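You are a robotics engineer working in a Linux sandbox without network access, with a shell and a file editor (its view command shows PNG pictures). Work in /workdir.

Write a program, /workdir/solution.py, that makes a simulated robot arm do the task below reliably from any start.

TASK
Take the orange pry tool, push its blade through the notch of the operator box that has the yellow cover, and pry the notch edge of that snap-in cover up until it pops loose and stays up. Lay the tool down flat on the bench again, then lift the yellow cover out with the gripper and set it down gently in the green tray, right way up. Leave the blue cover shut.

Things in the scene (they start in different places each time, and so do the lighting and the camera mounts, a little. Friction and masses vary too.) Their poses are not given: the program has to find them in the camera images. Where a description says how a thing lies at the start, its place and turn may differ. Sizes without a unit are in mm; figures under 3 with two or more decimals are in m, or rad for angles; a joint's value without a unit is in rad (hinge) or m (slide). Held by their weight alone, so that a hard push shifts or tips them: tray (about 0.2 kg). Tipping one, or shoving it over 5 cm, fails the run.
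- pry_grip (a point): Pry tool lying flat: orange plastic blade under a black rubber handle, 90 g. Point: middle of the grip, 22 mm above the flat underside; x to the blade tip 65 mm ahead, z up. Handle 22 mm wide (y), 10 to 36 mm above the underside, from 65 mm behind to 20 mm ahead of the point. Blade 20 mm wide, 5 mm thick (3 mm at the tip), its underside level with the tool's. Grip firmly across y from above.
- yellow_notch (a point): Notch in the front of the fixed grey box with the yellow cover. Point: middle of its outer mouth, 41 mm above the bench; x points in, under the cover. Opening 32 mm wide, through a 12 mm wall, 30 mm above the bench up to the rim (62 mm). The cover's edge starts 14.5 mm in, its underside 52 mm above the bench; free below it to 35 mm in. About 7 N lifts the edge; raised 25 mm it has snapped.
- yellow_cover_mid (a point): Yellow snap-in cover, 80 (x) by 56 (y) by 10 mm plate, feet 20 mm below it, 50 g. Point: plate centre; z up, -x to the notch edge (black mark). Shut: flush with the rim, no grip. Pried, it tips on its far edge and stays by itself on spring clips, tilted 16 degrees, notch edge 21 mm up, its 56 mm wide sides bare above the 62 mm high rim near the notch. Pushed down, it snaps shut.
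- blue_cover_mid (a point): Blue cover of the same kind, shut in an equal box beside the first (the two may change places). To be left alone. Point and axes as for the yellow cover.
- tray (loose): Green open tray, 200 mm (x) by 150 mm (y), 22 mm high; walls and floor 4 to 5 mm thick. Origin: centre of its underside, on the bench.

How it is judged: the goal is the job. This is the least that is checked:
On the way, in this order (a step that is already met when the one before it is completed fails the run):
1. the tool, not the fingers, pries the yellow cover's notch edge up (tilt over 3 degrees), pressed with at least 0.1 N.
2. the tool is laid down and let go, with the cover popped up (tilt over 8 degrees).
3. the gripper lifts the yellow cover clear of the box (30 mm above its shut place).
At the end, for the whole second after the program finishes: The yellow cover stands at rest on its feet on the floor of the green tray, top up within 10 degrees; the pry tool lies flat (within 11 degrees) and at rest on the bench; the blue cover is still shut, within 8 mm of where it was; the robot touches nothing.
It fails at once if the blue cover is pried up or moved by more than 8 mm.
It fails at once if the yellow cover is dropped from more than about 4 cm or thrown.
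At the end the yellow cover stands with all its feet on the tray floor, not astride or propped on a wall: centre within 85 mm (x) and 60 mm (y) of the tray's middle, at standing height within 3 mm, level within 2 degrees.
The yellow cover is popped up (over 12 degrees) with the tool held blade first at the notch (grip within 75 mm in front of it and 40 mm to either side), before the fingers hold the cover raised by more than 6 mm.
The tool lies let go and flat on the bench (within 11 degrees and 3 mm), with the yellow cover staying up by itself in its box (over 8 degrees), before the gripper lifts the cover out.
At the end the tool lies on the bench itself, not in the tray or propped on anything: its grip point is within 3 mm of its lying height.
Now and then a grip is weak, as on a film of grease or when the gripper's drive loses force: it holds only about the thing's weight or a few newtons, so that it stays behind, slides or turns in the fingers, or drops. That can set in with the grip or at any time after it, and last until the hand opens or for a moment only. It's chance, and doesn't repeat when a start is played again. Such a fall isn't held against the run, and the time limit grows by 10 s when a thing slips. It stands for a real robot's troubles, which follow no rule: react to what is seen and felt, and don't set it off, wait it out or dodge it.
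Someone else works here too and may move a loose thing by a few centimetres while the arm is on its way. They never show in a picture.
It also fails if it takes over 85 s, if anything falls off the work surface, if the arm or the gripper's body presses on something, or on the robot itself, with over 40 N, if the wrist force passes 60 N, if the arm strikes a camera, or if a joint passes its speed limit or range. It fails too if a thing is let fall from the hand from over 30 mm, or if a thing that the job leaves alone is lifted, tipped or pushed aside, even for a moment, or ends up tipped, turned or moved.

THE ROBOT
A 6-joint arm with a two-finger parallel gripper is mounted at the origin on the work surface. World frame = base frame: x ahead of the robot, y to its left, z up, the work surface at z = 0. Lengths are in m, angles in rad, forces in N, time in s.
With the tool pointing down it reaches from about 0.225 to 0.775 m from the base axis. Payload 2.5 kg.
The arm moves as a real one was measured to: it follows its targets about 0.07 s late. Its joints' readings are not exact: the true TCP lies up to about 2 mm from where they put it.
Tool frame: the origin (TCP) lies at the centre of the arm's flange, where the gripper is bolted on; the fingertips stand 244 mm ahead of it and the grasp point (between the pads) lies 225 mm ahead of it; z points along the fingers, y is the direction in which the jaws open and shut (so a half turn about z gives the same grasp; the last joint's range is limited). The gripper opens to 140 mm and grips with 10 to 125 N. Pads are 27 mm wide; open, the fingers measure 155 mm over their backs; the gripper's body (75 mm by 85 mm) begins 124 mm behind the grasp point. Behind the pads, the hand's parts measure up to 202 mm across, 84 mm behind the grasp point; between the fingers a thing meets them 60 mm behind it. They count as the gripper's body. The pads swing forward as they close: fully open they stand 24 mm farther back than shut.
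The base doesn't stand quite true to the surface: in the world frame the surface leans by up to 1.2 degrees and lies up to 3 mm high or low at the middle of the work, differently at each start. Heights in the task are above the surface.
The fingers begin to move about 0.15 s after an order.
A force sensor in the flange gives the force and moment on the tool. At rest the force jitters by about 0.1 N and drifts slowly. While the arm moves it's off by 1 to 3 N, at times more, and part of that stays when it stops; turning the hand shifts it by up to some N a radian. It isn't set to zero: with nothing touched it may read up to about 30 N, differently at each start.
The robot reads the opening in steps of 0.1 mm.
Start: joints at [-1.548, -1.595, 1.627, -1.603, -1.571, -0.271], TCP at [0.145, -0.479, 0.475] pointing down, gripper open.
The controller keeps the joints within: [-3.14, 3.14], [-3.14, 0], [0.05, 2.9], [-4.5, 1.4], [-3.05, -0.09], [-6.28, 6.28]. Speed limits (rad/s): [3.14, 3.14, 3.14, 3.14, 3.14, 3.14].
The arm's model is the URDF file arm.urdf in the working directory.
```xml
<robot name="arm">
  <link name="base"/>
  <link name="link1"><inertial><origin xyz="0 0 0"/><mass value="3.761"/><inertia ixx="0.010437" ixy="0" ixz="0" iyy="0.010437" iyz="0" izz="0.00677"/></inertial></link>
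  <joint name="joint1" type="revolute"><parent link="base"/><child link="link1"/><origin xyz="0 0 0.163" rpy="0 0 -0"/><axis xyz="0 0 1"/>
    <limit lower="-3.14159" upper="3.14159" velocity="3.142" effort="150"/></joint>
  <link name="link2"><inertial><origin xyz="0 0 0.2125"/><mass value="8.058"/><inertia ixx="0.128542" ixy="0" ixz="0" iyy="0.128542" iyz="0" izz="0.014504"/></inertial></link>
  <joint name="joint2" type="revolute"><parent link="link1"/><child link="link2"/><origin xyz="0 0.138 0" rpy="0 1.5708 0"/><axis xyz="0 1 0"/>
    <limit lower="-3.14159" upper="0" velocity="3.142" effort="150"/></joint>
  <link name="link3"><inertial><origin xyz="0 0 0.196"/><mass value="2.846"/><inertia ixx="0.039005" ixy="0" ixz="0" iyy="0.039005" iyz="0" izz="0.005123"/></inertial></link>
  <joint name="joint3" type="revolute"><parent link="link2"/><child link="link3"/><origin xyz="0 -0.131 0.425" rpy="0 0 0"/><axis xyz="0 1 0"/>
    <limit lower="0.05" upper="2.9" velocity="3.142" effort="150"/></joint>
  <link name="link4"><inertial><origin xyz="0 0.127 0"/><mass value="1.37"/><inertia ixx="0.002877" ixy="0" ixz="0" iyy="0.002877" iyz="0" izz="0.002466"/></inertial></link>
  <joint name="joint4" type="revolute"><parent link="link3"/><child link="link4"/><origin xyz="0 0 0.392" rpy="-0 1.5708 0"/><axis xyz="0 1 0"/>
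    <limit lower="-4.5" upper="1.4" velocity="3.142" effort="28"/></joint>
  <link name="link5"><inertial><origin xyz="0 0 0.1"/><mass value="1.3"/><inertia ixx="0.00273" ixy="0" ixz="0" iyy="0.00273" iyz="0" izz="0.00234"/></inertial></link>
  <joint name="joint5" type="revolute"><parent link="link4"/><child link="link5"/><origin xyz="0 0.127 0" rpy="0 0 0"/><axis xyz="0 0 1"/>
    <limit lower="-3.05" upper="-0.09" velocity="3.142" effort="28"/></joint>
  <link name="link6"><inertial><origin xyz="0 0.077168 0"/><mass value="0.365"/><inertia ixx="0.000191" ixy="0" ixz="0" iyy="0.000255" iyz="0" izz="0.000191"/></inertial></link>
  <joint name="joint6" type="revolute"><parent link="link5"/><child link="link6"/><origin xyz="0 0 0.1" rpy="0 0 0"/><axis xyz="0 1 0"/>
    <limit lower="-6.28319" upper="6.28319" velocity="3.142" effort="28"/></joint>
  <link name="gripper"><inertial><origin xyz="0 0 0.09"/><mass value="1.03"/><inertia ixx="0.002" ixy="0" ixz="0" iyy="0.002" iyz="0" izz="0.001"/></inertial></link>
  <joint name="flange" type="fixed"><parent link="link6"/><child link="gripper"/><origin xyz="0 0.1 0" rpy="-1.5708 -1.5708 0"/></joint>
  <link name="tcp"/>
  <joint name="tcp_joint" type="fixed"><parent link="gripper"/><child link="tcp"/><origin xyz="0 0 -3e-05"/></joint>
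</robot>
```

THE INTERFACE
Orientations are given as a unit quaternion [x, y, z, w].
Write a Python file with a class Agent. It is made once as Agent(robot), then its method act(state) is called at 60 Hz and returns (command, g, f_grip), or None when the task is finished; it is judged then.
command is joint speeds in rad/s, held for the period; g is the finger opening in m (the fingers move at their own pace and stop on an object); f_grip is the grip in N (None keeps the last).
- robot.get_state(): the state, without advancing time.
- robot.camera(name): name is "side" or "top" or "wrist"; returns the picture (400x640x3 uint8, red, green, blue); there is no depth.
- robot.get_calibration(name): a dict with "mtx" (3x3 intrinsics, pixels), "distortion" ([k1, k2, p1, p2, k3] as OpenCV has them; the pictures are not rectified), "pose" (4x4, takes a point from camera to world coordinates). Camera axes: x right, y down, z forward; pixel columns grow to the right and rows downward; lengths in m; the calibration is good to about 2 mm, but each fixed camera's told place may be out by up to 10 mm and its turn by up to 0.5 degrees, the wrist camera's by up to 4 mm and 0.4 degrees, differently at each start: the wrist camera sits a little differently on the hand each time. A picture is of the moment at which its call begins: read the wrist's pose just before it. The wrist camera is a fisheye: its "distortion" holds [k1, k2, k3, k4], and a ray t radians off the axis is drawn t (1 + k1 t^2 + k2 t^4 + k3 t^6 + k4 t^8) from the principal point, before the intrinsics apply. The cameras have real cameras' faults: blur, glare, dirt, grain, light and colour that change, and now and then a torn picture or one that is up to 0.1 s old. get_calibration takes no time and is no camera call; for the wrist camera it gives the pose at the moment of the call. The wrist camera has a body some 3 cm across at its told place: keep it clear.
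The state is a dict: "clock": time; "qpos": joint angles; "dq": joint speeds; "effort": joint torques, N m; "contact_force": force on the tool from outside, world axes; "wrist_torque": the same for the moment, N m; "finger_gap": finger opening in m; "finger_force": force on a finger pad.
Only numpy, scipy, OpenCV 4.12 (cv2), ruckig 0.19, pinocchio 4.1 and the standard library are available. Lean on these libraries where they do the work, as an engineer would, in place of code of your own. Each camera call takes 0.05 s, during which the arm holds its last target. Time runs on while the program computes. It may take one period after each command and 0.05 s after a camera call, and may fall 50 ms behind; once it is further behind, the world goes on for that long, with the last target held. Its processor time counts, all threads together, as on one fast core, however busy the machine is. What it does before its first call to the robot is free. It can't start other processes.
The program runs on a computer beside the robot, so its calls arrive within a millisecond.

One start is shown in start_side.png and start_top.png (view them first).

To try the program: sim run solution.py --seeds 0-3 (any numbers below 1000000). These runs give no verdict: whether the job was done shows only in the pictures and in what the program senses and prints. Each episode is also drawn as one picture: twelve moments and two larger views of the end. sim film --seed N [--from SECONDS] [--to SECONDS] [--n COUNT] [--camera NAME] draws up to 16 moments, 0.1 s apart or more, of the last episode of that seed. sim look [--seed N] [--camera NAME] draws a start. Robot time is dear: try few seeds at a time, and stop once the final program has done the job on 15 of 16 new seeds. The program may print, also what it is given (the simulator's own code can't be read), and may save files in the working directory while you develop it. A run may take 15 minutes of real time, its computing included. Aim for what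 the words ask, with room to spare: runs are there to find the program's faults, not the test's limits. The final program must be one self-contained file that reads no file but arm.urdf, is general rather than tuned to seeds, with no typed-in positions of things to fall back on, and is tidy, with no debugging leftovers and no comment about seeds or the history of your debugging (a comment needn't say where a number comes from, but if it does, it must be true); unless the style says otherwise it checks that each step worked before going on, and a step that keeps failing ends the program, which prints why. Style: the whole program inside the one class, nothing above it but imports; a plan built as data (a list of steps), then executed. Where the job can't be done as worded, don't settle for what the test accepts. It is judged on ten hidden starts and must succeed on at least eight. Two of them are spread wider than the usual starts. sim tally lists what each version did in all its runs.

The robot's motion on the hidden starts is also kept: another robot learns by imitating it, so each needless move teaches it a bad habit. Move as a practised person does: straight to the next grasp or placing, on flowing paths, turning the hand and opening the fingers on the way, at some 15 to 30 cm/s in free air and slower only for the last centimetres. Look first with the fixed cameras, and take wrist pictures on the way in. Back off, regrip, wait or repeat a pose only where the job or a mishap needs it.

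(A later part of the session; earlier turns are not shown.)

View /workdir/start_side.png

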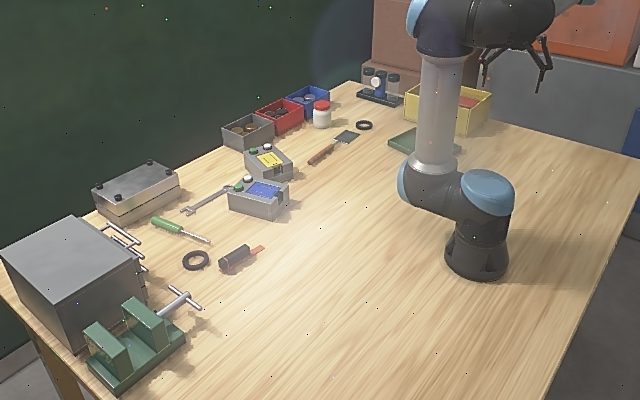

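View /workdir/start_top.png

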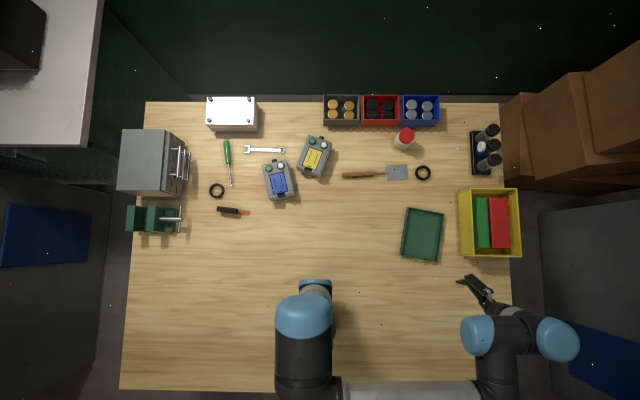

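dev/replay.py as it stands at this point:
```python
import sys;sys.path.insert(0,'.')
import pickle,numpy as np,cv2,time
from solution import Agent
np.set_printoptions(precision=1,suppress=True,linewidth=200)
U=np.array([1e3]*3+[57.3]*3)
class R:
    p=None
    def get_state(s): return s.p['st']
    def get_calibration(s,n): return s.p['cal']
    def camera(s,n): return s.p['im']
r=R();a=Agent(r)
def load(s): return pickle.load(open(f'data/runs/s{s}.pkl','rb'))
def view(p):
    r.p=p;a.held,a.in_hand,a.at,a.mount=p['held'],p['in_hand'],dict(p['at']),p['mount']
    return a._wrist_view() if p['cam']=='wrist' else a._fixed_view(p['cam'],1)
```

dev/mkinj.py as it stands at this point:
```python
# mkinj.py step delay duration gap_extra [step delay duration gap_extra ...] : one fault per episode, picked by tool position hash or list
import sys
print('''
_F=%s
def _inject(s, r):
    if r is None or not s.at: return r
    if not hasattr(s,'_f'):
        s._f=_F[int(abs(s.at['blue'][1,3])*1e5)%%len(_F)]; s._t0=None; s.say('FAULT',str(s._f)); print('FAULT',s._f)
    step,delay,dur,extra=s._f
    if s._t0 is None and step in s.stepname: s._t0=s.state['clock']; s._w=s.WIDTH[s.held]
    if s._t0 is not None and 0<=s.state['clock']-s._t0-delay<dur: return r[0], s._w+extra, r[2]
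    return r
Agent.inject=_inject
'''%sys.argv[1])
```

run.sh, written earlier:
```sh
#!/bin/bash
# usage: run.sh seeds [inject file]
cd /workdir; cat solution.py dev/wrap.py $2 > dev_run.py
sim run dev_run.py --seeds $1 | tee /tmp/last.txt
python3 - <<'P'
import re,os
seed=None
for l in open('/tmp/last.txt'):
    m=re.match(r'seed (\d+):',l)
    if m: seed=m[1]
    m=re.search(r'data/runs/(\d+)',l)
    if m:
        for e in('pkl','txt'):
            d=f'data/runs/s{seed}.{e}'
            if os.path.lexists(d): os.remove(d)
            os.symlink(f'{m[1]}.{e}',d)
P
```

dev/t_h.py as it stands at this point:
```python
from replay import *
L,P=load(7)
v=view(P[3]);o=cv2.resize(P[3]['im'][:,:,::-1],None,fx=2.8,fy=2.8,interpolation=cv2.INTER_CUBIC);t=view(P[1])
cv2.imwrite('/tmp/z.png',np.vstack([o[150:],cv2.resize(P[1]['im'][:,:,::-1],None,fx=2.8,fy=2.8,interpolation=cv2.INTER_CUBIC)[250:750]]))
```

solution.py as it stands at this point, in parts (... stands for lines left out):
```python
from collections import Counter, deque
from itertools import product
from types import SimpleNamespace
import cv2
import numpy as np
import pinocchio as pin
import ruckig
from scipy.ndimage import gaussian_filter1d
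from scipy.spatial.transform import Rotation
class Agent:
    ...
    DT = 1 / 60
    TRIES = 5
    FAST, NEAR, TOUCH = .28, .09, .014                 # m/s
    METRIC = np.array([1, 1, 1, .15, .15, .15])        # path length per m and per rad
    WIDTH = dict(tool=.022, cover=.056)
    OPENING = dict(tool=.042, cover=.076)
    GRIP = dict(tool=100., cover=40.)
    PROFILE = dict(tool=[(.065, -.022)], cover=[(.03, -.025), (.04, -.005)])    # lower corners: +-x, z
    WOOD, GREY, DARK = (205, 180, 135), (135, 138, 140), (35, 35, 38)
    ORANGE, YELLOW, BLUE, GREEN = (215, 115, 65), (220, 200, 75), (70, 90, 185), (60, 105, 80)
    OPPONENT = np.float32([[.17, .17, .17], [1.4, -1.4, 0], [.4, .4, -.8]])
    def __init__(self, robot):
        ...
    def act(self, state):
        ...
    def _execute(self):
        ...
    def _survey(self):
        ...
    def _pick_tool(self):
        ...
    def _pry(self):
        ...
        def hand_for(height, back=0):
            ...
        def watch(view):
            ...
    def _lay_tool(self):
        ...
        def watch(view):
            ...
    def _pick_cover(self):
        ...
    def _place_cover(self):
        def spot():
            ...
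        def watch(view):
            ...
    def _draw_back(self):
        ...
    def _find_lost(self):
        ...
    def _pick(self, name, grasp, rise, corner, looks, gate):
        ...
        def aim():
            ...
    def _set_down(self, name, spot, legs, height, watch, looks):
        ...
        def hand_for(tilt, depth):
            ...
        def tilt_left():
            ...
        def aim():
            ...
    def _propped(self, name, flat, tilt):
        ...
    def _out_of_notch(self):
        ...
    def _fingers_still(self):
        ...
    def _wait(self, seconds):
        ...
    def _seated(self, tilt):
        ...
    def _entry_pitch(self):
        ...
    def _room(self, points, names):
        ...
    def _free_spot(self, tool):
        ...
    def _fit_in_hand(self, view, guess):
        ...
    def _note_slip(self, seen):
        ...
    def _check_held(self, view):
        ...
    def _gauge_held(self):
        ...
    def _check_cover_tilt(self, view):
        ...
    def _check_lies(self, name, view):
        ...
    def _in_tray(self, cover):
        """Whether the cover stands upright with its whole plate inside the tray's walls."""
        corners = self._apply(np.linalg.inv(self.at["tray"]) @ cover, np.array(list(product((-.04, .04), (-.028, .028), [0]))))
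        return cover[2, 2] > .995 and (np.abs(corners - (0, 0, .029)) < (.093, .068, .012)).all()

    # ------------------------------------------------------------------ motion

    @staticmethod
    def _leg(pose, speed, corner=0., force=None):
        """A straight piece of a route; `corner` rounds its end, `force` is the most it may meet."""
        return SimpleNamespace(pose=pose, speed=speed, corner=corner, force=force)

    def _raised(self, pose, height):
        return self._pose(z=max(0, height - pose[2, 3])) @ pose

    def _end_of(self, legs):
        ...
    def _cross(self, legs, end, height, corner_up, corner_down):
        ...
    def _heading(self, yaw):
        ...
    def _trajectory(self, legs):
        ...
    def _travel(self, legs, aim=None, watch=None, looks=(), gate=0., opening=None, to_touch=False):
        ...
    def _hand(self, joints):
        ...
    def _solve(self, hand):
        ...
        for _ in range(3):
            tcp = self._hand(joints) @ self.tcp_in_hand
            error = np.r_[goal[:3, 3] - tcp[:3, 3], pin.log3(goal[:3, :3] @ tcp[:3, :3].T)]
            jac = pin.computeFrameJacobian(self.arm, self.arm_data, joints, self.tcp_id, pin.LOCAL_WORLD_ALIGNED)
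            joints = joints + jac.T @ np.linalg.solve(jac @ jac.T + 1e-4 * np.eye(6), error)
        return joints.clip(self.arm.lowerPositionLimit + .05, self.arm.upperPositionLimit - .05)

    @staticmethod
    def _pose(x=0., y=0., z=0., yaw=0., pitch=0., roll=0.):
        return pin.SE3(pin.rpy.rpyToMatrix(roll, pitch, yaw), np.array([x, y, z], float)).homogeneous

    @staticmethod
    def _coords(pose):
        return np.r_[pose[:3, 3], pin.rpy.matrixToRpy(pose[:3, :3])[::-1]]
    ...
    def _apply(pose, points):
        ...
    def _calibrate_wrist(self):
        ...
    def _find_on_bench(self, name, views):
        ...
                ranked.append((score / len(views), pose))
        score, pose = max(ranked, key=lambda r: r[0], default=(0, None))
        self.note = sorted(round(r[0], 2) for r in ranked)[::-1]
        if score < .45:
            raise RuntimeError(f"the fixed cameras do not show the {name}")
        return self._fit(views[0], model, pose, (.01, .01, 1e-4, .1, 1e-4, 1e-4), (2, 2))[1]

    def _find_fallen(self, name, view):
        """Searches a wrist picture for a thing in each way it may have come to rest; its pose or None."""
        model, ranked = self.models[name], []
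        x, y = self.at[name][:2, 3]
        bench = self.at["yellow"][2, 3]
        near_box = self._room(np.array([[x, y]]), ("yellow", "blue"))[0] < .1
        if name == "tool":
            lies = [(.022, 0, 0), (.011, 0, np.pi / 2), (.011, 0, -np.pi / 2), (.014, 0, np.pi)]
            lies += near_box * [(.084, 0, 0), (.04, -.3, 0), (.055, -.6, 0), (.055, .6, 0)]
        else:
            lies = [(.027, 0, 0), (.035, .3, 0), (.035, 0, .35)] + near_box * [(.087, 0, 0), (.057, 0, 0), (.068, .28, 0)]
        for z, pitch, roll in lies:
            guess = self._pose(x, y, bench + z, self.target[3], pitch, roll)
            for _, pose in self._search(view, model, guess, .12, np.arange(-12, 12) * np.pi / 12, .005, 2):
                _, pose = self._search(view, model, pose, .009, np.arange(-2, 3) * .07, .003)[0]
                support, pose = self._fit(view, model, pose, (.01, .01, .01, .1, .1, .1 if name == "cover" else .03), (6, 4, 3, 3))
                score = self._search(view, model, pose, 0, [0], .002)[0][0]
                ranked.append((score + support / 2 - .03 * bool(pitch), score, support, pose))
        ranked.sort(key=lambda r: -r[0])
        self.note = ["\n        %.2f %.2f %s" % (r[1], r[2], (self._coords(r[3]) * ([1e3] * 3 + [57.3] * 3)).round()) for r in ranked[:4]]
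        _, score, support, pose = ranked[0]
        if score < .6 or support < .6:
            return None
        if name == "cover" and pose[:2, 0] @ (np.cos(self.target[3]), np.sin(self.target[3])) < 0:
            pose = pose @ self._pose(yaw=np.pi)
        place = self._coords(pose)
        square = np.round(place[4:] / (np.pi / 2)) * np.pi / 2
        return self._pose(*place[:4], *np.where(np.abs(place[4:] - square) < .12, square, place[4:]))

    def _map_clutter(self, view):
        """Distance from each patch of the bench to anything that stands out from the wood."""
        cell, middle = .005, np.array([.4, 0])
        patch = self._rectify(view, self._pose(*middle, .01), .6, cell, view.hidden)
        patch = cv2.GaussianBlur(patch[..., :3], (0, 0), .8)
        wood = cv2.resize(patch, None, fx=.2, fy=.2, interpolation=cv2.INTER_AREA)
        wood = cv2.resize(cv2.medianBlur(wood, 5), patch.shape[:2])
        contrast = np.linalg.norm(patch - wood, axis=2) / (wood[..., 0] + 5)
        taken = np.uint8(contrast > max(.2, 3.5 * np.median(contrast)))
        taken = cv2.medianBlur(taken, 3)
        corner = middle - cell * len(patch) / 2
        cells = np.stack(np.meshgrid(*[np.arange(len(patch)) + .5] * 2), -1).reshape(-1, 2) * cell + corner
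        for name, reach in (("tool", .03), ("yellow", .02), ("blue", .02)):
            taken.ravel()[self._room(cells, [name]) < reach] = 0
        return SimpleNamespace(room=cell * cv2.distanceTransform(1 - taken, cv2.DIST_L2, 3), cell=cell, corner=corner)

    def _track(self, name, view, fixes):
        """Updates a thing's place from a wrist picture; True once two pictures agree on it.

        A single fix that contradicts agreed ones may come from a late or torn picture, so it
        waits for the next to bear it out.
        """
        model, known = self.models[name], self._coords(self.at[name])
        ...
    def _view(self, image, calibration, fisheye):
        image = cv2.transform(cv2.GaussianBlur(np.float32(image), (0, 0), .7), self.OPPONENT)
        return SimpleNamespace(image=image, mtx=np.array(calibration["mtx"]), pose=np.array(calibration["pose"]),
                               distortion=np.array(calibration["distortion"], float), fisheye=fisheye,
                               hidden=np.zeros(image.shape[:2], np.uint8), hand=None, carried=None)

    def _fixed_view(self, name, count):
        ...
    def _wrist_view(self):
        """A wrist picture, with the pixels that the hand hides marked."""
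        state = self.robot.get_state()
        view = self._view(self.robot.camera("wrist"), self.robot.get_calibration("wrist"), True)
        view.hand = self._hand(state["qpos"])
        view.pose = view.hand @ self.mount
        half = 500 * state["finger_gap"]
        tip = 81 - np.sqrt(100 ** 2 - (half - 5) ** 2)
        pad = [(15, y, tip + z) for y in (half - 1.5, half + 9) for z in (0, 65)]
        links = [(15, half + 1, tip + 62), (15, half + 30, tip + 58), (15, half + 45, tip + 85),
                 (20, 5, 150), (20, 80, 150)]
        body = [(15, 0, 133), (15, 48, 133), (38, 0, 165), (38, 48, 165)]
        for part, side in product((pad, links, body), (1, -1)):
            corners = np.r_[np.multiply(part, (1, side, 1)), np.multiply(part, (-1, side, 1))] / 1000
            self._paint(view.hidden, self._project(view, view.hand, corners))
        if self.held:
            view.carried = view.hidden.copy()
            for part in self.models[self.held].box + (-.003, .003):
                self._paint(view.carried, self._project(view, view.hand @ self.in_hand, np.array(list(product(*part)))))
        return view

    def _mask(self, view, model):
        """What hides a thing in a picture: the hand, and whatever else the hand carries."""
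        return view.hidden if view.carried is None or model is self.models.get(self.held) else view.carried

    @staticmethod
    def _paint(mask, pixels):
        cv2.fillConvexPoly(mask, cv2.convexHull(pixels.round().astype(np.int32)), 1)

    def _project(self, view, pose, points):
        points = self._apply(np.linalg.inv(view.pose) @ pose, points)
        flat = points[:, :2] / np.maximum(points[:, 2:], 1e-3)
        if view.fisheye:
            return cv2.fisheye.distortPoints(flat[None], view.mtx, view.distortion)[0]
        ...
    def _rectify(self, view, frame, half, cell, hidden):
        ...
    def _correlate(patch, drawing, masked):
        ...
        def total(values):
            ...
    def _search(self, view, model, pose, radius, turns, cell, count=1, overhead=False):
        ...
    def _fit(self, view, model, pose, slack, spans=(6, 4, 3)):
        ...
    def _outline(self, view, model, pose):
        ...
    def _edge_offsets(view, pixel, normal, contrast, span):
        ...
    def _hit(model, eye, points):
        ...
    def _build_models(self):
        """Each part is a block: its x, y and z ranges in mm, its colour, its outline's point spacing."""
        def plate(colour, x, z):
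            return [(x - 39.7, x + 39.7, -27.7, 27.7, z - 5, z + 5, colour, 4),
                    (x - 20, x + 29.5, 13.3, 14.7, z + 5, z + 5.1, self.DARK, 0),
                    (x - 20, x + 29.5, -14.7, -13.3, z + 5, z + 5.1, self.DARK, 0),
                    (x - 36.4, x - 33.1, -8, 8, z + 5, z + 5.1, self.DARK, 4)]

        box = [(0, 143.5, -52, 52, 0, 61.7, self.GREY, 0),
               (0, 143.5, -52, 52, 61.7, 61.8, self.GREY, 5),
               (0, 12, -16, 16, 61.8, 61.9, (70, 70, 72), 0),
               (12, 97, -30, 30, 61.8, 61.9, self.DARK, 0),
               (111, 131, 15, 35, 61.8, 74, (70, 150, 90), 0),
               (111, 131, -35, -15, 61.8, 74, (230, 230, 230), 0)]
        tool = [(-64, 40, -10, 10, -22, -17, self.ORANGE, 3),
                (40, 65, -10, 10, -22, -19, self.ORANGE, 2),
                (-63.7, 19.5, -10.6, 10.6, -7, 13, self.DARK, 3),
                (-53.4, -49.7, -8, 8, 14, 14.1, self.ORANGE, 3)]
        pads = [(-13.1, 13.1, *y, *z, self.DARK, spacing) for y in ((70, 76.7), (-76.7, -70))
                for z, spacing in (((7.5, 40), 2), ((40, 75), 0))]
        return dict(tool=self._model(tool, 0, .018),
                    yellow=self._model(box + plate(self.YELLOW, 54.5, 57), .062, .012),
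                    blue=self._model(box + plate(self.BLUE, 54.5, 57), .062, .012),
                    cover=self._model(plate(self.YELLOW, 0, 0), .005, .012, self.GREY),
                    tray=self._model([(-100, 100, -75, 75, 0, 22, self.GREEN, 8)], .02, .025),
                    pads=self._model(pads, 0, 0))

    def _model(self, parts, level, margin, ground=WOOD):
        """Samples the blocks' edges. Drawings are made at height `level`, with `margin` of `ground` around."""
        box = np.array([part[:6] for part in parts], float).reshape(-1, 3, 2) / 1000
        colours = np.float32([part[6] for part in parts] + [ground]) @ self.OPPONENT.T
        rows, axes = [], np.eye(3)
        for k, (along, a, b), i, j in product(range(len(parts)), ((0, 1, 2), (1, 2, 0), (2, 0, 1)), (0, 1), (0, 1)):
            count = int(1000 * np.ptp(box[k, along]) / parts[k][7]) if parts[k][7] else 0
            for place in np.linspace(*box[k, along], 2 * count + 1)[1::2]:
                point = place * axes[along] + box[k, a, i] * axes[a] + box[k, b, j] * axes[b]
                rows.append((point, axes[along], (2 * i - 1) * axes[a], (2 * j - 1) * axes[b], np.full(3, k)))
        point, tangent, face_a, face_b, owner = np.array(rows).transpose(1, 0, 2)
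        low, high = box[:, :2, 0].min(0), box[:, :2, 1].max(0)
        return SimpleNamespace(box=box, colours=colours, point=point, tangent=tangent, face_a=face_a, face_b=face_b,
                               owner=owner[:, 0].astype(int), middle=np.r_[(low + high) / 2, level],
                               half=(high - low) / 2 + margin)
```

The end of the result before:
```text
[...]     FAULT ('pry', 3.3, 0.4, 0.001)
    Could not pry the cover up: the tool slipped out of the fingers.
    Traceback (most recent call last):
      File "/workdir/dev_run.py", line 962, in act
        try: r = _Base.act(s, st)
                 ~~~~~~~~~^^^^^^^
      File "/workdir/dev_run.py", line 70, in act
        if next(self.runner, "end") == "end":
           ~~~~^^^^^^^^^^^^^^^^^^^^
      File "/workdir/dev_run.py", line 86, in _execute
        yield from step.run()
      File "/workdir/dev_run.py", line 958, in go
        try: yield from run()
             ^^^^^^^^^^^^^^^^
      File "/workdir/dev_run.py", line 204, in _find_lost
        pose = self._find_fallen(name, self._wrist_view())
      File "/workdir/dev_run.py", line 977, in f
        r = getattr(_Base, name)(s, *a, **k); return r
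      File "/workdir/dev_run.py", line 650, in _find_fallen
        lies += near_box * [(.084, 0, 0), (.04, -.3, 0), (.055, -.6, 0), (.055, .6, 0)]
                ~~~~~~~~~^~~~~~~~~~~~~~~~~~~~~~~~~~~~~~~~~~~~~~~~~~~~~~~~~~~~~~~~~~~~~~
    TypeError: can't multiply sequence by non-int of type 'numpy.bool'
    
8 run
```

```bash
cd /workdir; sed -i 's/near_box = self._room(np.array(\[\[x, y\]\]), ("yellow", "blue"))\[0\] < .1/near_box = bool(self._room(np.array([[x, y]]), ("yellow", "blue"))[0] < .1)/' solution.py; wc -l solution.py
cat > dev/t_fall.py <<'E'
from replay import *
I=[];name=sys.argv[1]
for s in sys.argv[2:]:
    L,P=load(s);Q=[p for p in P if p['step'].startswith('look') and p['cam']=='wrist']
    if not Q:continue
    p=Q[0];v=view(p);a.target=a._coords(v.hand);t=time.time();pose=a._find_fallen(name,v)
    print(s,'%.2fs'%(time.time()-t),a._coords(p['at'][name])*U,*a.note)
    o=p['im'][:,:,::-1].copy()
    if pose is not None:
        for q in a._outline(v,a.models[name],pose)[1]:o[int(q[1]+.5),int(q[0]+.5)]=(0,255,0)
    I.append(cv2.resize(o[40:340,170:490],None,fx=1.5,fy=1.5))
I+=[0*I[0]]*(-len(I)%4)
cv2.imwrite('/tmp/z.png',np.vstack([np.hstack(I[i:i+4]) for i in range(0,len(I),4)]))
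E
python3 dev/t_fall.py tool $(seq 13 20)
```

View /tmp/z.png

```text
930 solution.py
13 0.38s [447.8 311.6 119.  130.4   0.   -0.1] 
        0.91 0.94 [443. 322.  23. 141.  -2.  -0.] 
        0.77 0.84 [474. 297.  21. -39.  19.   0.] 
        0.60 0.56 [475. 293.  35. -38.   8. -90.] 
        0.59 0.56 [386. 190.  12. 110.  -2. -91.]
14 0.38s [433.8   0.2 119.   25.   -0.   -0. ] 
        0.93 0.94 [438.  76.  18.  45.  -1.  -1.] 
        0.65 0.68 [ 403.   45.    5. -138.    7.   96.] 
        0.52 0.84 [ 356. -127.    1.  -89.    0.  175.] 
        0.56 0.70 [ 356. -144.   32.   95.    4.    0.]
15 0.76s [505.6  39.7  67.2 -21.6   0.   -0. ] 
        0.80 0.93 [489.  48.  31. -27. -11.   0.] 
        0.80 0.96 [490.  49.  36. -26. -15.  -0.] 
        0.77 0.91 [493.  47.  40. -25. -30.   0.] 
        0.74 0.84 [493.  49.  59. -27.  -5.  -1.]
16 0.40s [440.2 344.4 118.8 127.6   0.   -0.1] 
        0.91 0.91 [433. 363.  20. 136.   0.   1.] 
        0.67 0.76 [465. 332.  22. -43.   4.  -0.] 
        0.62 0.50 [463. 330.  23. -43.  12. -90.] 
        0.52 0.43 [469. 331.  13. -46.  -2.  86.]
17 0.41s [371.9  59.2 119.   24.8  -0.   -0. ] 
        0.80 0.87 [396. 135.  25.  55.  -1.  -0.] 
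        0.59 0.66 [ 367.  101.   23. -125.   -1.  -88.] 
        0.75 0.00 [285.  85.  11. 113.  -0.  90.] 
        0.59 0.27 [398. 137.  16.  79.   5. -92.]
18 0.39s [411.9 263.  119.1 169.    0.1  -0. ] 
        0.92 1.00 [409. 273.  23. 179.   0.   0.] 
        0.78 0.82 [453. 273.  22.  -1.   6.  -0.] 
        0.64 0.46 [461. 274. -10.  -2.   5.  84.] 
        0.62 0.50 [458. 272.  -7.  -0.  -5. -88.]
19 0.76s [406.2 191.6  79.8  -1.4   0.   -0. ] 
        0.76 0.79 [392. 191.  15.  -5.  -6.   1.] 
        0.72 0.88 [392. 192.  30.  -4. -20.   1.] 
        0.69 0.83 [397. 192.  39.  -3. -34.   1.] 
        0.67 0.68 [348. 198.  12. 174.  -2. -93.]
20 0.76s [435.  180.6  81.   -7.9   0.    0. ] 
        0.69 0.90 [431. 179.  25.  -7.  -9.   0.] 
        0.68 0.88 [432. 179.  31.  -6. -15.  -0.] 
        0.64 0.77 [434. 179.  36.  -6. -32.  -1.] 
        0.63 0.72 [386. 187.  14. 173.   7. -93.]
```

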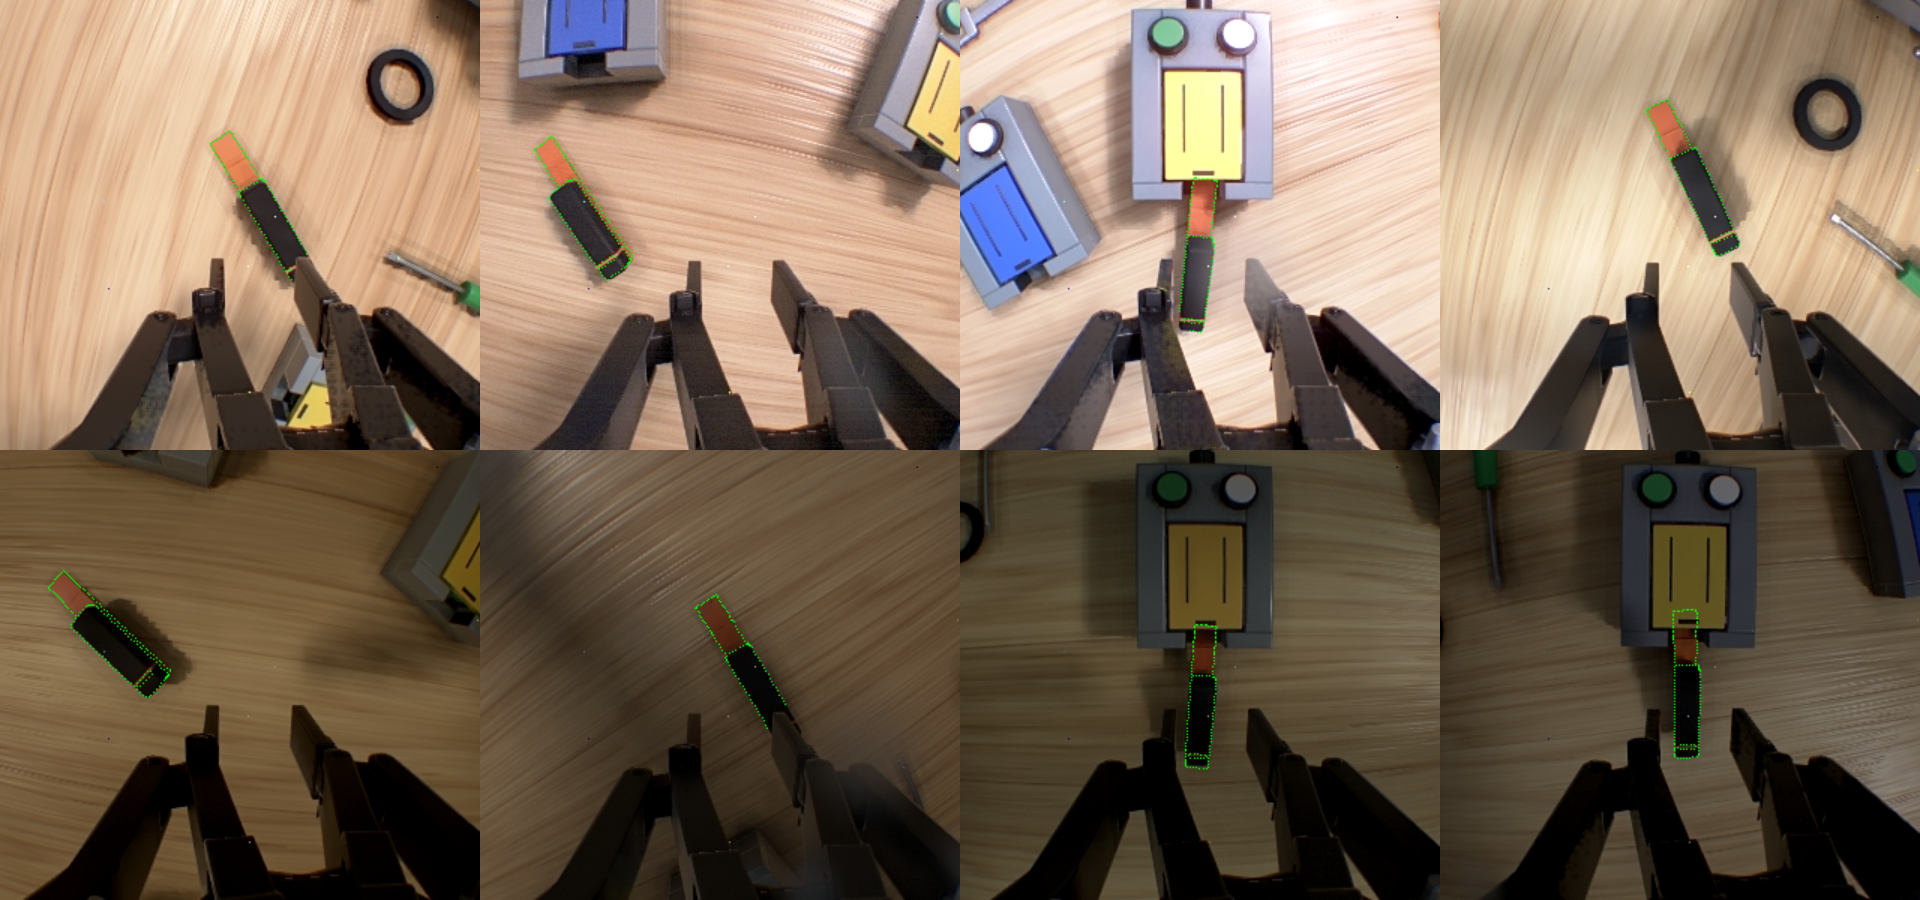

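```bash
cd /workdir; python3 - <<'E'
exec(open('dev/ed.py').read())
between("    def _find_fallen(","    def _map_clutter(",'''    def _find_fallen(self, name, view):
        """Searches a wrist picture for a thing in each way it may have come to rest; its pose or None."""
        model, ranked = self.models[name], []
        x, y = self.at[name][:2, 3]
        if name == "tool":
            lies = [(.022, 0, 0), (.065, 0, 0), (.011, 0, np.pi / 2), (.011, 0, -np.pi / 2), (.014, 0, np.pi)]
        else:
            lies = [(.027, 0, 0), (.035, .3, 0), (.035, 0, .35), (.057, 0, 0), (.068, .28, 0), (.087, 0, 0)]
        for z, pitch, roll in lies:
            guess = self._pose(x, y, self.at["yellow"][2, 3] + z, self.target[3], pitch, roll)
            for _, pose in self._search(view, model, guess, .12, np.arange(-12, 12) * np.pi / 12, .005, 2):
                for radius in (.015, .006):
                    if name == "tool" and not roll:
                        pose = self._tool_at_rest(pose)
                    _, pose = self._search(view, model, pose, radius, np.arange(-2, 3) * .06, .003)[0]
                    tilt = .1 if name == "cover" else .02
                    support, pose = self._fit(view, model, pose, (.01, .01, .004, .1, tilt, tilt))
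                score = self._search(view, model, pose, 0, [0], .002)[0][0]
                ranked.append((score + support / 2 - .03 * bool(pitch or roll), score, support, pose))
        ranked.sort(key=lambda r: -r[0])
        self.note = ["\\n        %.2f %.2f %s" % (r[1], r[2], (self._coords(r[3]) * ([1e3] * 3 + [57.3] * 3)).round()) for r in ranked[:4]]
        _, score, support, pose = ranked[0]
        if score < .6 or support < .6:
            return None
        if name == "cover" and pose[:2, 0] @ (np.cos(self.target[3]), np.sin(self.target[3])) < 0:
            pose = pose @ self._pose(yaw=np.pi)
        place = self._coords(pose)
        square = np.round(place[4:] / (np.pi / 2)) * np.pi / 2
        return self._pose(*place[:4], *np.where(np.abs(place[4:] - square) < .1, square, place[4:]))

    def _tool_at_rest(self, tool):
        """The upright tool's height and pitch where it lies: on the bench, a box or the notch's sill."""
        x, y, _, yaw, pitch, _ = self._coords(tool)
        along = np.linspace(-.065, .065, 66) * np.cos(pitch) - .022 * np.sin(pitch)
        line = (x, y) + np.outer(along, (np.cos(yaw), np.sin(yaw)))
        floor = .062 * (self._room(line, ("yellow", "blue")) < 1e-6)
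        depth, across = ((line - self.at["yellow"][:2, 3]) @ self.at["yellow"][:2, :2]).T
        floor[(floor > 0) & (depth < .045) & (np.abs(across) < .018)] = .03
        rear, front = np.ix_(along < -.012, along >= -.012)
        slopes = (floor[front] - floor[rear]) / (along[front] - along[rear])
        under_weight = floor[rear] + slopes * (-.012 - along[rear])
        slope = slopes.flat[under_weight.argmax()]
        z = self.at["yellow"][2, 3] + under_weight.max() + .012 * slope + .022 * np.hypot(1, slope)
        return self._pose(x, y, z, yaw, -np.arctan(slope))

''')
between("        if self.held:\n            view.carried","    @staticmethod\n    def _paint",'''        if self.held:
            self._hide(view, self.held, view.hand @ self.in_hand)
        if self.held != "cover":
            self._hide(view, "cover", self.at["cover"], only="tool")
        return view

    def _hide(self, view, name, pose, only=None):
        """Marks a thing as standing in front of the others, or of `only`."""
        others = [only] if only else [other for other in self.models if other != name]
        mask = self._mask(view, self.models[others[0]]).copy()
        for part in self.models[name].box + (-.003, .003):
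            self._paint(mask, self._project(view, pose, np.array(list(product(*part)))))
        view.masks.update(dict.fromkeys(others, mask))

    @staticmethod
    def _mask(view, model):
        return view.masks.get(model.name, view.hidden)

''')
rep("hand=None, carried=None)","masks={}, hand=None)")
between("        return dict(tool=self._model","        \"\"\"Samples the blocks",'''        return {model.name: model for model in (
            self._model("tool", tool, 0, .018),
            self._model("yellow", box + plate(self.YELLOW, 54.5, 57), .062, .012),
            self._model("blue", box + plate(self.BLUE, 54.5, 57), .062, .012),
            self._model("cover", plate(self.YELLOW, 0, 0), .005, .012, self.GREY),
            self._model("tray", [(-100, 100, -75, 75, 0, 22, self.GREEN, 8)], .02, .025),
            self._model("pads", pads, 0, 0))}

    def _model(self, name, parts, level, margin, ground=WOOD):
''')
rep("return SimpleNamespace(box=box, colours=colours, point=point, tangent=tangent, face_a=face_a, face_b=face_b,\n                               owner","return SimpleNamespace(name=name, box=box, colours=colours, point=point, tangent=tangent, face_a=face_a,\n                               face_b=face_b, owner")
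save()
E
python3 dev/t_fall.py tool $(seq 13 20); python3 dev/mkinj.py "[('pry',3.3,.4,.001)]" > /tmp/inj.py; dev/run.sh 19-20 /tmp/inj.py | grep -v -e drawn -e printed -e data/runs;  dev/run.sh 11 | grep -v -e drawn -e printed -e data/runs; cat data/runs/s20.txt
```

```text
13 0.69s [447.8 311.6 119.  130.4   0.   -0.1] 
        0.91 0.92 [443. 322.  24. 141.  -0.  -0.] 
        0.91 0.92 [443. 322.  24. 141.  -0.  -0.] 
        0.77 0.74 [477. 295.  23. -39.   0.  -0.] 
        0.77 0.73 [477. 295.  23. -39.   0.  -0.]
14 0.64s [433.8   0.2 119.   25.   -0.   -0. ] 
        0.93 0.92 [438.  75.  20.  45.  -0.  -1.] 
        0.93 0.91 [438.  75.  20.  45.  -0.  -1.] 
        0.60 0.76 [ 352. -153.   24.   92.   -0.    0.] 
        0.54 0.84 [ 359. -127.    7.  -89.   -1.  175.]
15 0.62s [505.6  39.7  67.2 -21.6   0.   -0. ] 
        0.85 0.95 [491.  48.  40. -26. -15.  -0.] 
        0.85 0.95 [491.  48.  40. -26. -15.  -0.] 
        0.65 0.86 [451.  70.  25. 154.  13. -93.] 
        0.77 0.52 [ 568.   11.   17.  -29.    1. -176.]
16 0.63s [440.2 344.4 118.8 127.6   0.   -0.1] 
        0.91 0.92 [433. 363.  20. 136.   0.   1.] 
        0.91 0.92 [433. 363.  20. 136.   0.   1.] 
        0.67 0.74 [465. 331.  20. -44.   0.  -1.] 
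        0.67 0.74 [466. 331.  20. -44.   0.  -1.]
17 0.50s [371.9  59.2 119.   24.8  -0.   -0. ] 
        0.80 0.87 [396. 135.  25.  55.  -1.  -0.] 
        0.80 0.86 [396. 135.  25.  55.  -1.  -0.] 
        0.59 0.64 [ 367.  101.   22. -127.    3.  -88.] 
        0.56 0.31 [398. 142.   3.  78.  -7. -92.]
18 0.68s [411.9 263.  119.1 169.    0.1  -0. ] 
        0.92 1.00 [409. 273.  22. 179.   0.   0.] 
        0.92 0.99 [409. 273.  22. 179.   0.   0.] 
        0.78 0.80 [453. 273.  22.  -1.   0.  -0.] 
        0.78 0.80 [453. 273.  23.  -1.   0.  -0.]
19 0.64s [406.2 191.6  79.8  -1.4   0.   -0. ] 
        0.82 0.98 [399. 192.  42.  -4. -16.   0.] 
        0.82 0.98 [399. 192.  42.  -4. -16.   0.] 
        0.68 0.73 [348. 198.  10. 175.   4. -94.] 
        0.63 0.70 [355. 195.  25. 175.   1.  -0.]
20 0.64s [435.  180.6  81.   -7.9   0.    0. ] 
        0.80 0.99 [435. 179.  41.  -6. -17.  -1.] 
        0.80 0.99 [435. 179.  41.  -6. -17.  -1.] 
        0.63 0.73 [386. 187.  15. 173.   9. -93.] 
        0.64 0.64 [ 516.  162.   12.  -16.    0. -179.]
seed 19: ran (28.67 s, 0.67 s of it while the program computed)
  peaks (forces smoothed over 0.04 s; joint_speed as a share of its limit): {'wrist_N': 14.9, 'joint_speed': 0.68}
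    FAULT ('pry', 3.3, 0.4, 0.001)
    Could not pry the cover up: the tool slipped out of the fingers.
    Done: the cover stands in the tray and the tool lies on the bench.
seed 20: ran (26.82 s, 0.66 s of it while the program computed)
  peaks (forces smoothed over 0.04 s; joint_speed as a share of its limit): {'wrist_N': 14.42, 'joint_speed': 0.83}; upsets: ['pry_tool was moved 26 mm at 2.9 s']
    FAULT ('pry', 3.3, 0.4, 0.001)
    Could not pry the cover up: the tool slipped out of the fingers.
    Done: the cover stands in the tray and the tool lies on the bench.
2 run
seed 11: ran (20.12 s, 0.38 s of it while the program computed)
  peaks (forces smoothed over 0.04 s; joint_speed as a share of its limit): {'wrist_N': 10.51, 'joint_speed': 0.8}
    Done: the cover stands in the tray and the tool lies on the bench.
1 run
 0.00 == find the things
 0.02   _find_on_bench tool 0.81 0.62 0.57 0.50 0.46 0.34 -> [ 384.9  242.7   22.  -170.4   -0.     0. ] | pic 3 z250 v0 171ms
 0.02   _find_on_bench yellow 0.85 0.37 0.34 0.29 -> [472.4 167.6   0.   -8.2  -0.   -0. ] | pic 3 z250 v0 100ms
 0.02   _find_on_bench blue 0.91 0.69 0.47 0.39 -> [497.7 -81.8   0.    5.   -0.   -0. ] | pic 3 z250 v0 96ms
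 0.02   _find_on_bench tray 0.94 0.53 -> [ 473.3 -315.1    0.     4.7   -0.     0. ] | pic 3 z250 v0 24ms
 0.02 == pick up the tool
 0.02 FAULT ('pry', 3.3, 0.4, 0.001)
 3.50   _track tool 0.95 0.98 [ 367.1  265.    18.9 -170.3   -0.1    0.1] -> False | pic 4 z166 v23 20ms
 3.87   _track tool 0.93 0.78 [ 367.3  265.7   17.  -170.1   -0.     0.2] -> True | pic 5 z116 v21 20ms
 4.13   _track tool 0.92 0.95 [ 367.3  265.7   17.5 -170.     0.1    0.2] -> True | pic 6 z73 v17 20ms
 5.25 == pry the cover up
 7.27   _check_held  0.93 [-0.3 -0.1 -1.1  0.  -0.2 -0. ] -> True | pic 8 z128 v5 8ms
 7.27   _track yellow 0.91 0.85 [473.9 175.8   0.4  -7.5  -0.4   0.3] -> False | pic 8 z128 v5 16ms
 7.57   _check_held  0.93 [-0.3 -0.1 -1.2 -0.  -0.1 -0. ] -> True | pic 9 z120 v4 2ms
 7.57   _track yellow 0.91 0.98 [472.5 175.6   1.2  -7.4  -0.    0.1] -> True | pic 9 z120 v4 11ms
 7.85   _check_held  0.93 [-0.3 -0.1 -0.8 -0.  -0.2 -0. ] -> True | pic 10 z81 v16 4ms
 7.85   _track yellow 0.89 1.00 [472.7 175.2   0.4  -8.5  -0.1   0.1] -> True | pic 10 z81 v16 16ms
 9.47 !! the tool slipped out of the fingers
 9.47 == look for what is missing
10.67   _find_fallen tool 
        0.79 0.97 [434. 180.  41.  -6. -18.  -1.] 
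        0.79 0.97 [434. 180.  40.  -6. -18.  -1.] 
        0.65 0.74 [387. 188.  17. 173.  10. -93.] 
        0.57 0.70 [387. 185.  17. 174.   1.  -1.] -> [434.1 180.3  40.6  -6.3 -17.6   0. ] | pic 11 z162 v1 710ms
10.67 == pick up the tool
11.29   _track tool 0.79 0.96 [433.7 180.2  39.7  -6.5 -17.6  -0.2] -> False | pic 12 z161 v0 15ms
11.57   _track tool 0.79 0.94 [433.4 180.1  40.4  -6.9 -17.5  -0.1] -> True | pic 13 z135 v12 20ms
11.82   _track tool 0.79 0.91 [433.3 180.1  38.8  -6.8 -17.5  -0.3] -> True | pic 14 z97 v16 16ms
12.94 == pry the cover up
13.68   _check_held  0.94 [-0.1  0.  -0.4  0.  -0.2 -0. ] -> True | pic 16 z78 v15 4ms
13.68   _track yellow 0.87 0.94 [472.7 175.1   1.8  -8.5  -0.8   0.2] -> False | pic 16 z78 v15 16ms
14.12   _check_held  0.94 [-0.2  0.  -0.5 -0.   0.1 -0. ] -> True | pic 17 z126 v5 4ms
14.12   _track yellow 0.89 0.94 [472.  174.8   0.6  -8.5  -0.3  -0. ] -> True | pic 17 z126 v5 19ms
14.43   _check_held  0.94 [-0.   0.  -0.8 -0.   0.3 -0. ] -> True | pic 18 z83 v16 8ms
14.43   _track yellow 0.90 1.00 [472.4 175.1   0.3  -8.4   0.    0. ] -> True | pic 18 z83 v16 28ms
16.19   _check_cover_tilt  1.00 [57.9 -0.3 68.8 -0.2 19.9 -0.2] -> True | pic 19 z104 v0 16ms
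16.19 == lay the tool down
16.19   _free_spot  None -> [388.2 187.5  22.6  -8.5   0.    0. ] | pic 19 z104 v0 8ms
16.68   _check_cover_tilt  1.00 [56.3 -0.1 67.4 -0.3 16.2 -0.2] -> True | pic 20 z103 v12 8ms
16.68   _check_held  0.93 [ 0.1  0.  -0.3  0.  -0.3 -0. ] -> True | pic 20 z103 v12 4ms
17.96   _check_held  0.94 [-0.1 -0.1 -0.9 -0.1  0.1 -0. ] -> True | pic 21 z30 v1 4ms
18.32   _check_lies tool 0.94 [ 0.1  0.2 -1.2  0.2  1.2 -0.7] -> None | pic 22 z30 v0 12ms
18.32 == pick up the cover
19.29   _track cover 0.93 0.99 [529.  166.3  69.2  -8.6  15.7  -0.1] -> False | pic 23 z135 v19 20ms
19.52   _track cover 0.91 0.99 [528.8 166.   69.8  -8.7  16.   -0. ] -> True | pic 24 z131 v24 12ms
20.62 == set the cover in the tray
22.81   _check_held  0.94 [ 0.1 -0.1  0.1  0.1  0.2  0. ] -> True | pic 26 z148 v28 4ms
22.81   _track tray 0.89 0.89 [ 471.3 -304.3    5.     4.8   -0.2   -0.1] -> False | pic 26 z148 v28 24ms
23.23   _check_held  1.00 [-0.   0.4  0.5  0.  -0.8 -0. ] -> True | pic 27 z105 v17 4ms
23.23   _track tray 0.87 0.97 [ 470.6 -303.8    5.     5.1   -0.    -0.2] -> True | pic 27 z105 v17 36ms
23.98   _check_held  1.00 [ 0.1  0.4  1.  -0.1 -0.3 -0. ] -> True | pic 28 z45 v1 7ms
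24.32   _check_lies cover 1.00 [ 0.1  0.2 -0.3 -0.1 -1.1 -0.5] -> None | pic 29 z45 v0 8ms
24.32 == draw back and check
25.32   _check_lies cover 0.97 [ 0.1 -0.3  0.6  0.1 -0.8 -0.8] -> None | pic 30 z125 v0 8ms
```

```bash
cd /workdir; python3 dev/mkinj.py "[('set the',0.15,.4,.001),('set the',.35,.4,.001),('set the',.9,.4,.001),('set the',1.3,.4,.001),('set the',.7,.4,.001)]" > /tmp/inj.py; dev/run.sh 21-28 /tmp/inj.py | grep -v -e drawn -e printed -e data/runs; python3 dev/t_fall.py cover $(seq 21 28)
```

View /tmp/z.png

```text
seed 21: ran (47.62 s, 1.18 s of it while the program computed)
  peaks (forces smoothed over 0.04 s; joint_speed as a share of its limit): {'wrist_N': 29.15, 'joint_speed': 0.51}
    FAULT ('set the', 0.7, 0.4, 0.001)
    Could not set the cover in the tray: the cover slipped out of the fingers.
    Could not draw back and check: the cover does not stand clear of the tray's walls.
    Could not draw back and check: the cover does not stand clear of the tray's walls.
    Could not draw back and check: the cover does not stand clear of the tray's walls.
    Could not draw back and check: the cover does not stand clear of the tray's walls.
    Giving up: could not pick up the cover in 5 tries; last, the cover does not stand clear of the tray's walls.
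seed 22: ran (26.87 s, 1.15 s of it while the program computed)
  peaks (forces smoothed over 0.04 s; joint_speed as a share of its limit): {'wrist_N': 29.82, 'joint_speed': 0.8}
    FAULT ('set the', 0.35, 0.4, 0.001)
    Could not set the cover in the tray: the cover slipped out of the fingers.
    Could not pick up the cover: the fingers met something on the way down.
    Done: the cover stands in the tray and the tool lies on the bench.
seed 23: ran (36.88 s, 3.77 s of it while the program computed)
  peaks (forces smoothed over 0.04 s; joint_speed as a share of its limit): {'wrist_N': 11.23, 'joint_speed': 0.45}; upsets: ['pry_tool was moved 27 mm at 3.1 s']
    FAULT ('set the', 0.9, 0.4, 0.001)
    Could not set the cover in the tray: the cover slipped out of the fingers.
    Could not pick up the cover: the wrist camera does not show the goal.
    Could not look for what is missing: the fixed cameras do not show the cover.
    Could not pick up the cover: the wrist camera does not show the goal.
    Could not pick up the cover: the fingers closed to 0 mm.
    Could not pick up the cover: the wrist camera does not show the goal.
    Giving up: could not look for what is missing in 5 tries; last, the wrist camera does not show the goal.
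seed 24: ran (41.18 s, 7.79 s of it while the program computed)
  peaks (forces smoothed over 0.04 s; joint_speed as a share of its limit): {'wrist_N': 40.53, 'joint_speed': 0.31}; upsets: ['pry_tool was moved 35 mm at 3.7 s']
    FAULT ('set the', 0.7, 0.4, 0.001)
    Could not set the cover in the tray: the cover slipped out of the fingers.
    Could not look for what is missing: the cover is nowhere to be seen.
    Could not look for what is missing: the cover is nowhere to be seen.
    Could not look for what is missing: the cover is nowhere to be seen.
    Could not look for what is missing: the cover is nowhere to be seen.
    Could not look for what is missing: the cover is nowhere to be seen.
    Giving up: could not look for what is missing in 5 tries; last, the cover is nowhere to be seen.
seed 25: ran (26.31 s, 1.29 s of it while the program computed)
  peaks (forces smoothed over 0.04 s; joint_speed as a share of its limit): {'wrist_N': 39.18, 'joint_speed': 0.34}
    FAULT ('set the', 0.35, 0.4, 0.001)
    Could not set the cover in the tray: the cover slipped out of the fingers.
    Could not pick up the cover: the fingers met something on the way down.
    Done: the cover stands in the tray and the tool lies on the bench.
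seed 26: ran (28.03 s, 2.5 s of it while the program computed)
  peaks (forces smoothed over 0.04 s; joint_speed as a share of its limit): {'wrist_N': 56.81, 'joint_speed': 0.42}
    FAULT ('set the', 0.35, 0.4, 0.001)
    Could not set the cover in the tray: the cover slipped out of the fingers.
    Could not pick up the cover: the fingers met something on the way down.
    Could not pick up the cover: the fingers met something on the way down.
    Could not pick up the cover: the fingers met something on the way down.
    Could not pick up the cover: the hand met something.
    Giving up: could not pick up the cover in 5 tries; last, the hand met something.
seed 27: ran (29.92 s, 5.41 s of it while the program computed)
  peaks (forces smoothed over 0.04 s; joint_speed as a share of its limit): {'wrist_N': 10.25, 'joint_speed': 0.3}; upsets: ['pry_tool was moved 32 mm at 3.8 s']
    FAULT ('set the', 1.3, 0.4, 0.001)
    Could not set the cover in the tray: the cover slipped out of the fingers.
    Could not look for what is missing: the fixed cameras do not show the cover.
    Could not look for what is missing: the fixed cameras do not show the cover.
    Could not look for what is missing: the fixed cameras do not show the cover.
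    Could not look for what is missing: the fixed cameras do not show the cover.
    Could not look for what is missing: the fixed cameras do not show the cover.
    Giving up: could not look for what is missing in 5 tries; last, the fixed cameras do not show the cover.
seed 28: ran (26.85 s, 0.85 s of it while the program computed)
  peaks (forces smoothed over 0.04 s; joint_speed as a share of its limit): {'wrist_N': 15.92, 'joint_speed': 0.39}
    FAULT ('set the', 0.9, 0.4, 0.001)
    Could not set the cover in the tray: the cover slipped out of the fingers.
    Done: the cover stands in the tray and the tool lies on the bench.
8 run
21 1.05s [ 651.6 -207.   135.2   -1.3    9.9    0. ] 
        0.74 0.88 [ 660. -307.   12.   59.   -2.   -0.] 
        0.73 0.84 [ 660. -307.   13.   58.   13.   -6.] 
        0.74 0.78 [ 660. -307.   13. -121.   -2.   23.] 
        0.71 0.75 [ 660. -306.   24.   59.   -3.   18.]
22 0.86s [633.4 105.4 133.5  29.9  13.9   0. ] 
        0.89 0.93 [646. 171.  56.  27.   6. -20.] 
        0.89 0.93 [646. 172.  54.  27.   6. -20.] 
        0.89 0.92 [646. 171.  57.  27.   7. -21.] 
        0.87 0.82 [ 646.  170.   60. -153.   -7.   21.]
23 0.61s [488.2 -96.8 136.2  -3.9   7.6   0. ] 
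        0.56 0.80 [472. -17.  58.  28.  -2.  -7.] 
        0.55 0.82 [471. -30.  86.  26.  -6. -20.] 
        0.55 0.85 [475.  -9.  40.  31.   9.   7.] 
        0.57 0.76 [473. -19.  63.  28.   1.  -9.]
24 0.56s [ 538.9 -248.6  137.6   22.8    3.3    0. ] 
        0.45 0.95 [ 489. -414.   35. -175.    5.   20.] 
        0.43 0.90 [ 476. -414.   38.   -0.   13.   -6.] 
        0.34 0.62 [ 570. -146.   59.   35.   24.   24.] 
        0.36 0.50 [ 551. -163.   82. -159.    4.   13.]
25 0.60s [ 555.7 -213.5  134.2   11.3   12.2    0. ] 
        0.88 0.91 [ 596. -156.   53.   12.   24.  -12.] 
        0.88 0.89 [ 595. -158.   59.   12.   25.  -13.] 
        0.88 0.84 [ 597. -155.   46.   13.   23.  -10.] 
        0.86 0.80 [ 596. -157.   56. -168.  -25.   12.]
26 0.62s [ 526.7 -288.3  135.6    6.6    9.2    0. ] 
        0.87 0.98 [ 496. -221.   63.    5.   19.  -26.] 
        0.87 0.92 [ 496. -212.   34.    7.   24.  -16.] 
        0.86 0.84 [ 496. -218.   55. -175.  -20.   23.] 
        0.86 0.83 [ 497. -227.   82. -176.  -16.   31.]
27 0.59s [ 462.4 -276.7   48.1   11.5    0.     0.1] 
        0.43 0.64 [ 374. -371.   61.    0.    2.    1.] 
        0.39 0.68 [ 358. -376.   40.  177.   -4.   17.] 
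        0.51 0.32 [ 407. -296.   35.   72.  -20.   26.] 
        0.46 0.36 [ 415. -292.   52.   18.    3.   -0.]
28 0.65s [ 467.2 -325.7  137.5   25.3    4.6    0. ] 
        0.70 1.00 [ 470. -288.   31.  113.   -5.    9.] 
        0.71 1.00 [ 470. -288.   32.  113.   -3.    5.] 
        0.68 0.92 [ 469. -288.   37.  113.   -2.   13.] 
        0.70 0.87 [ 470. -288.   32.  -67.    5.    9.]
```

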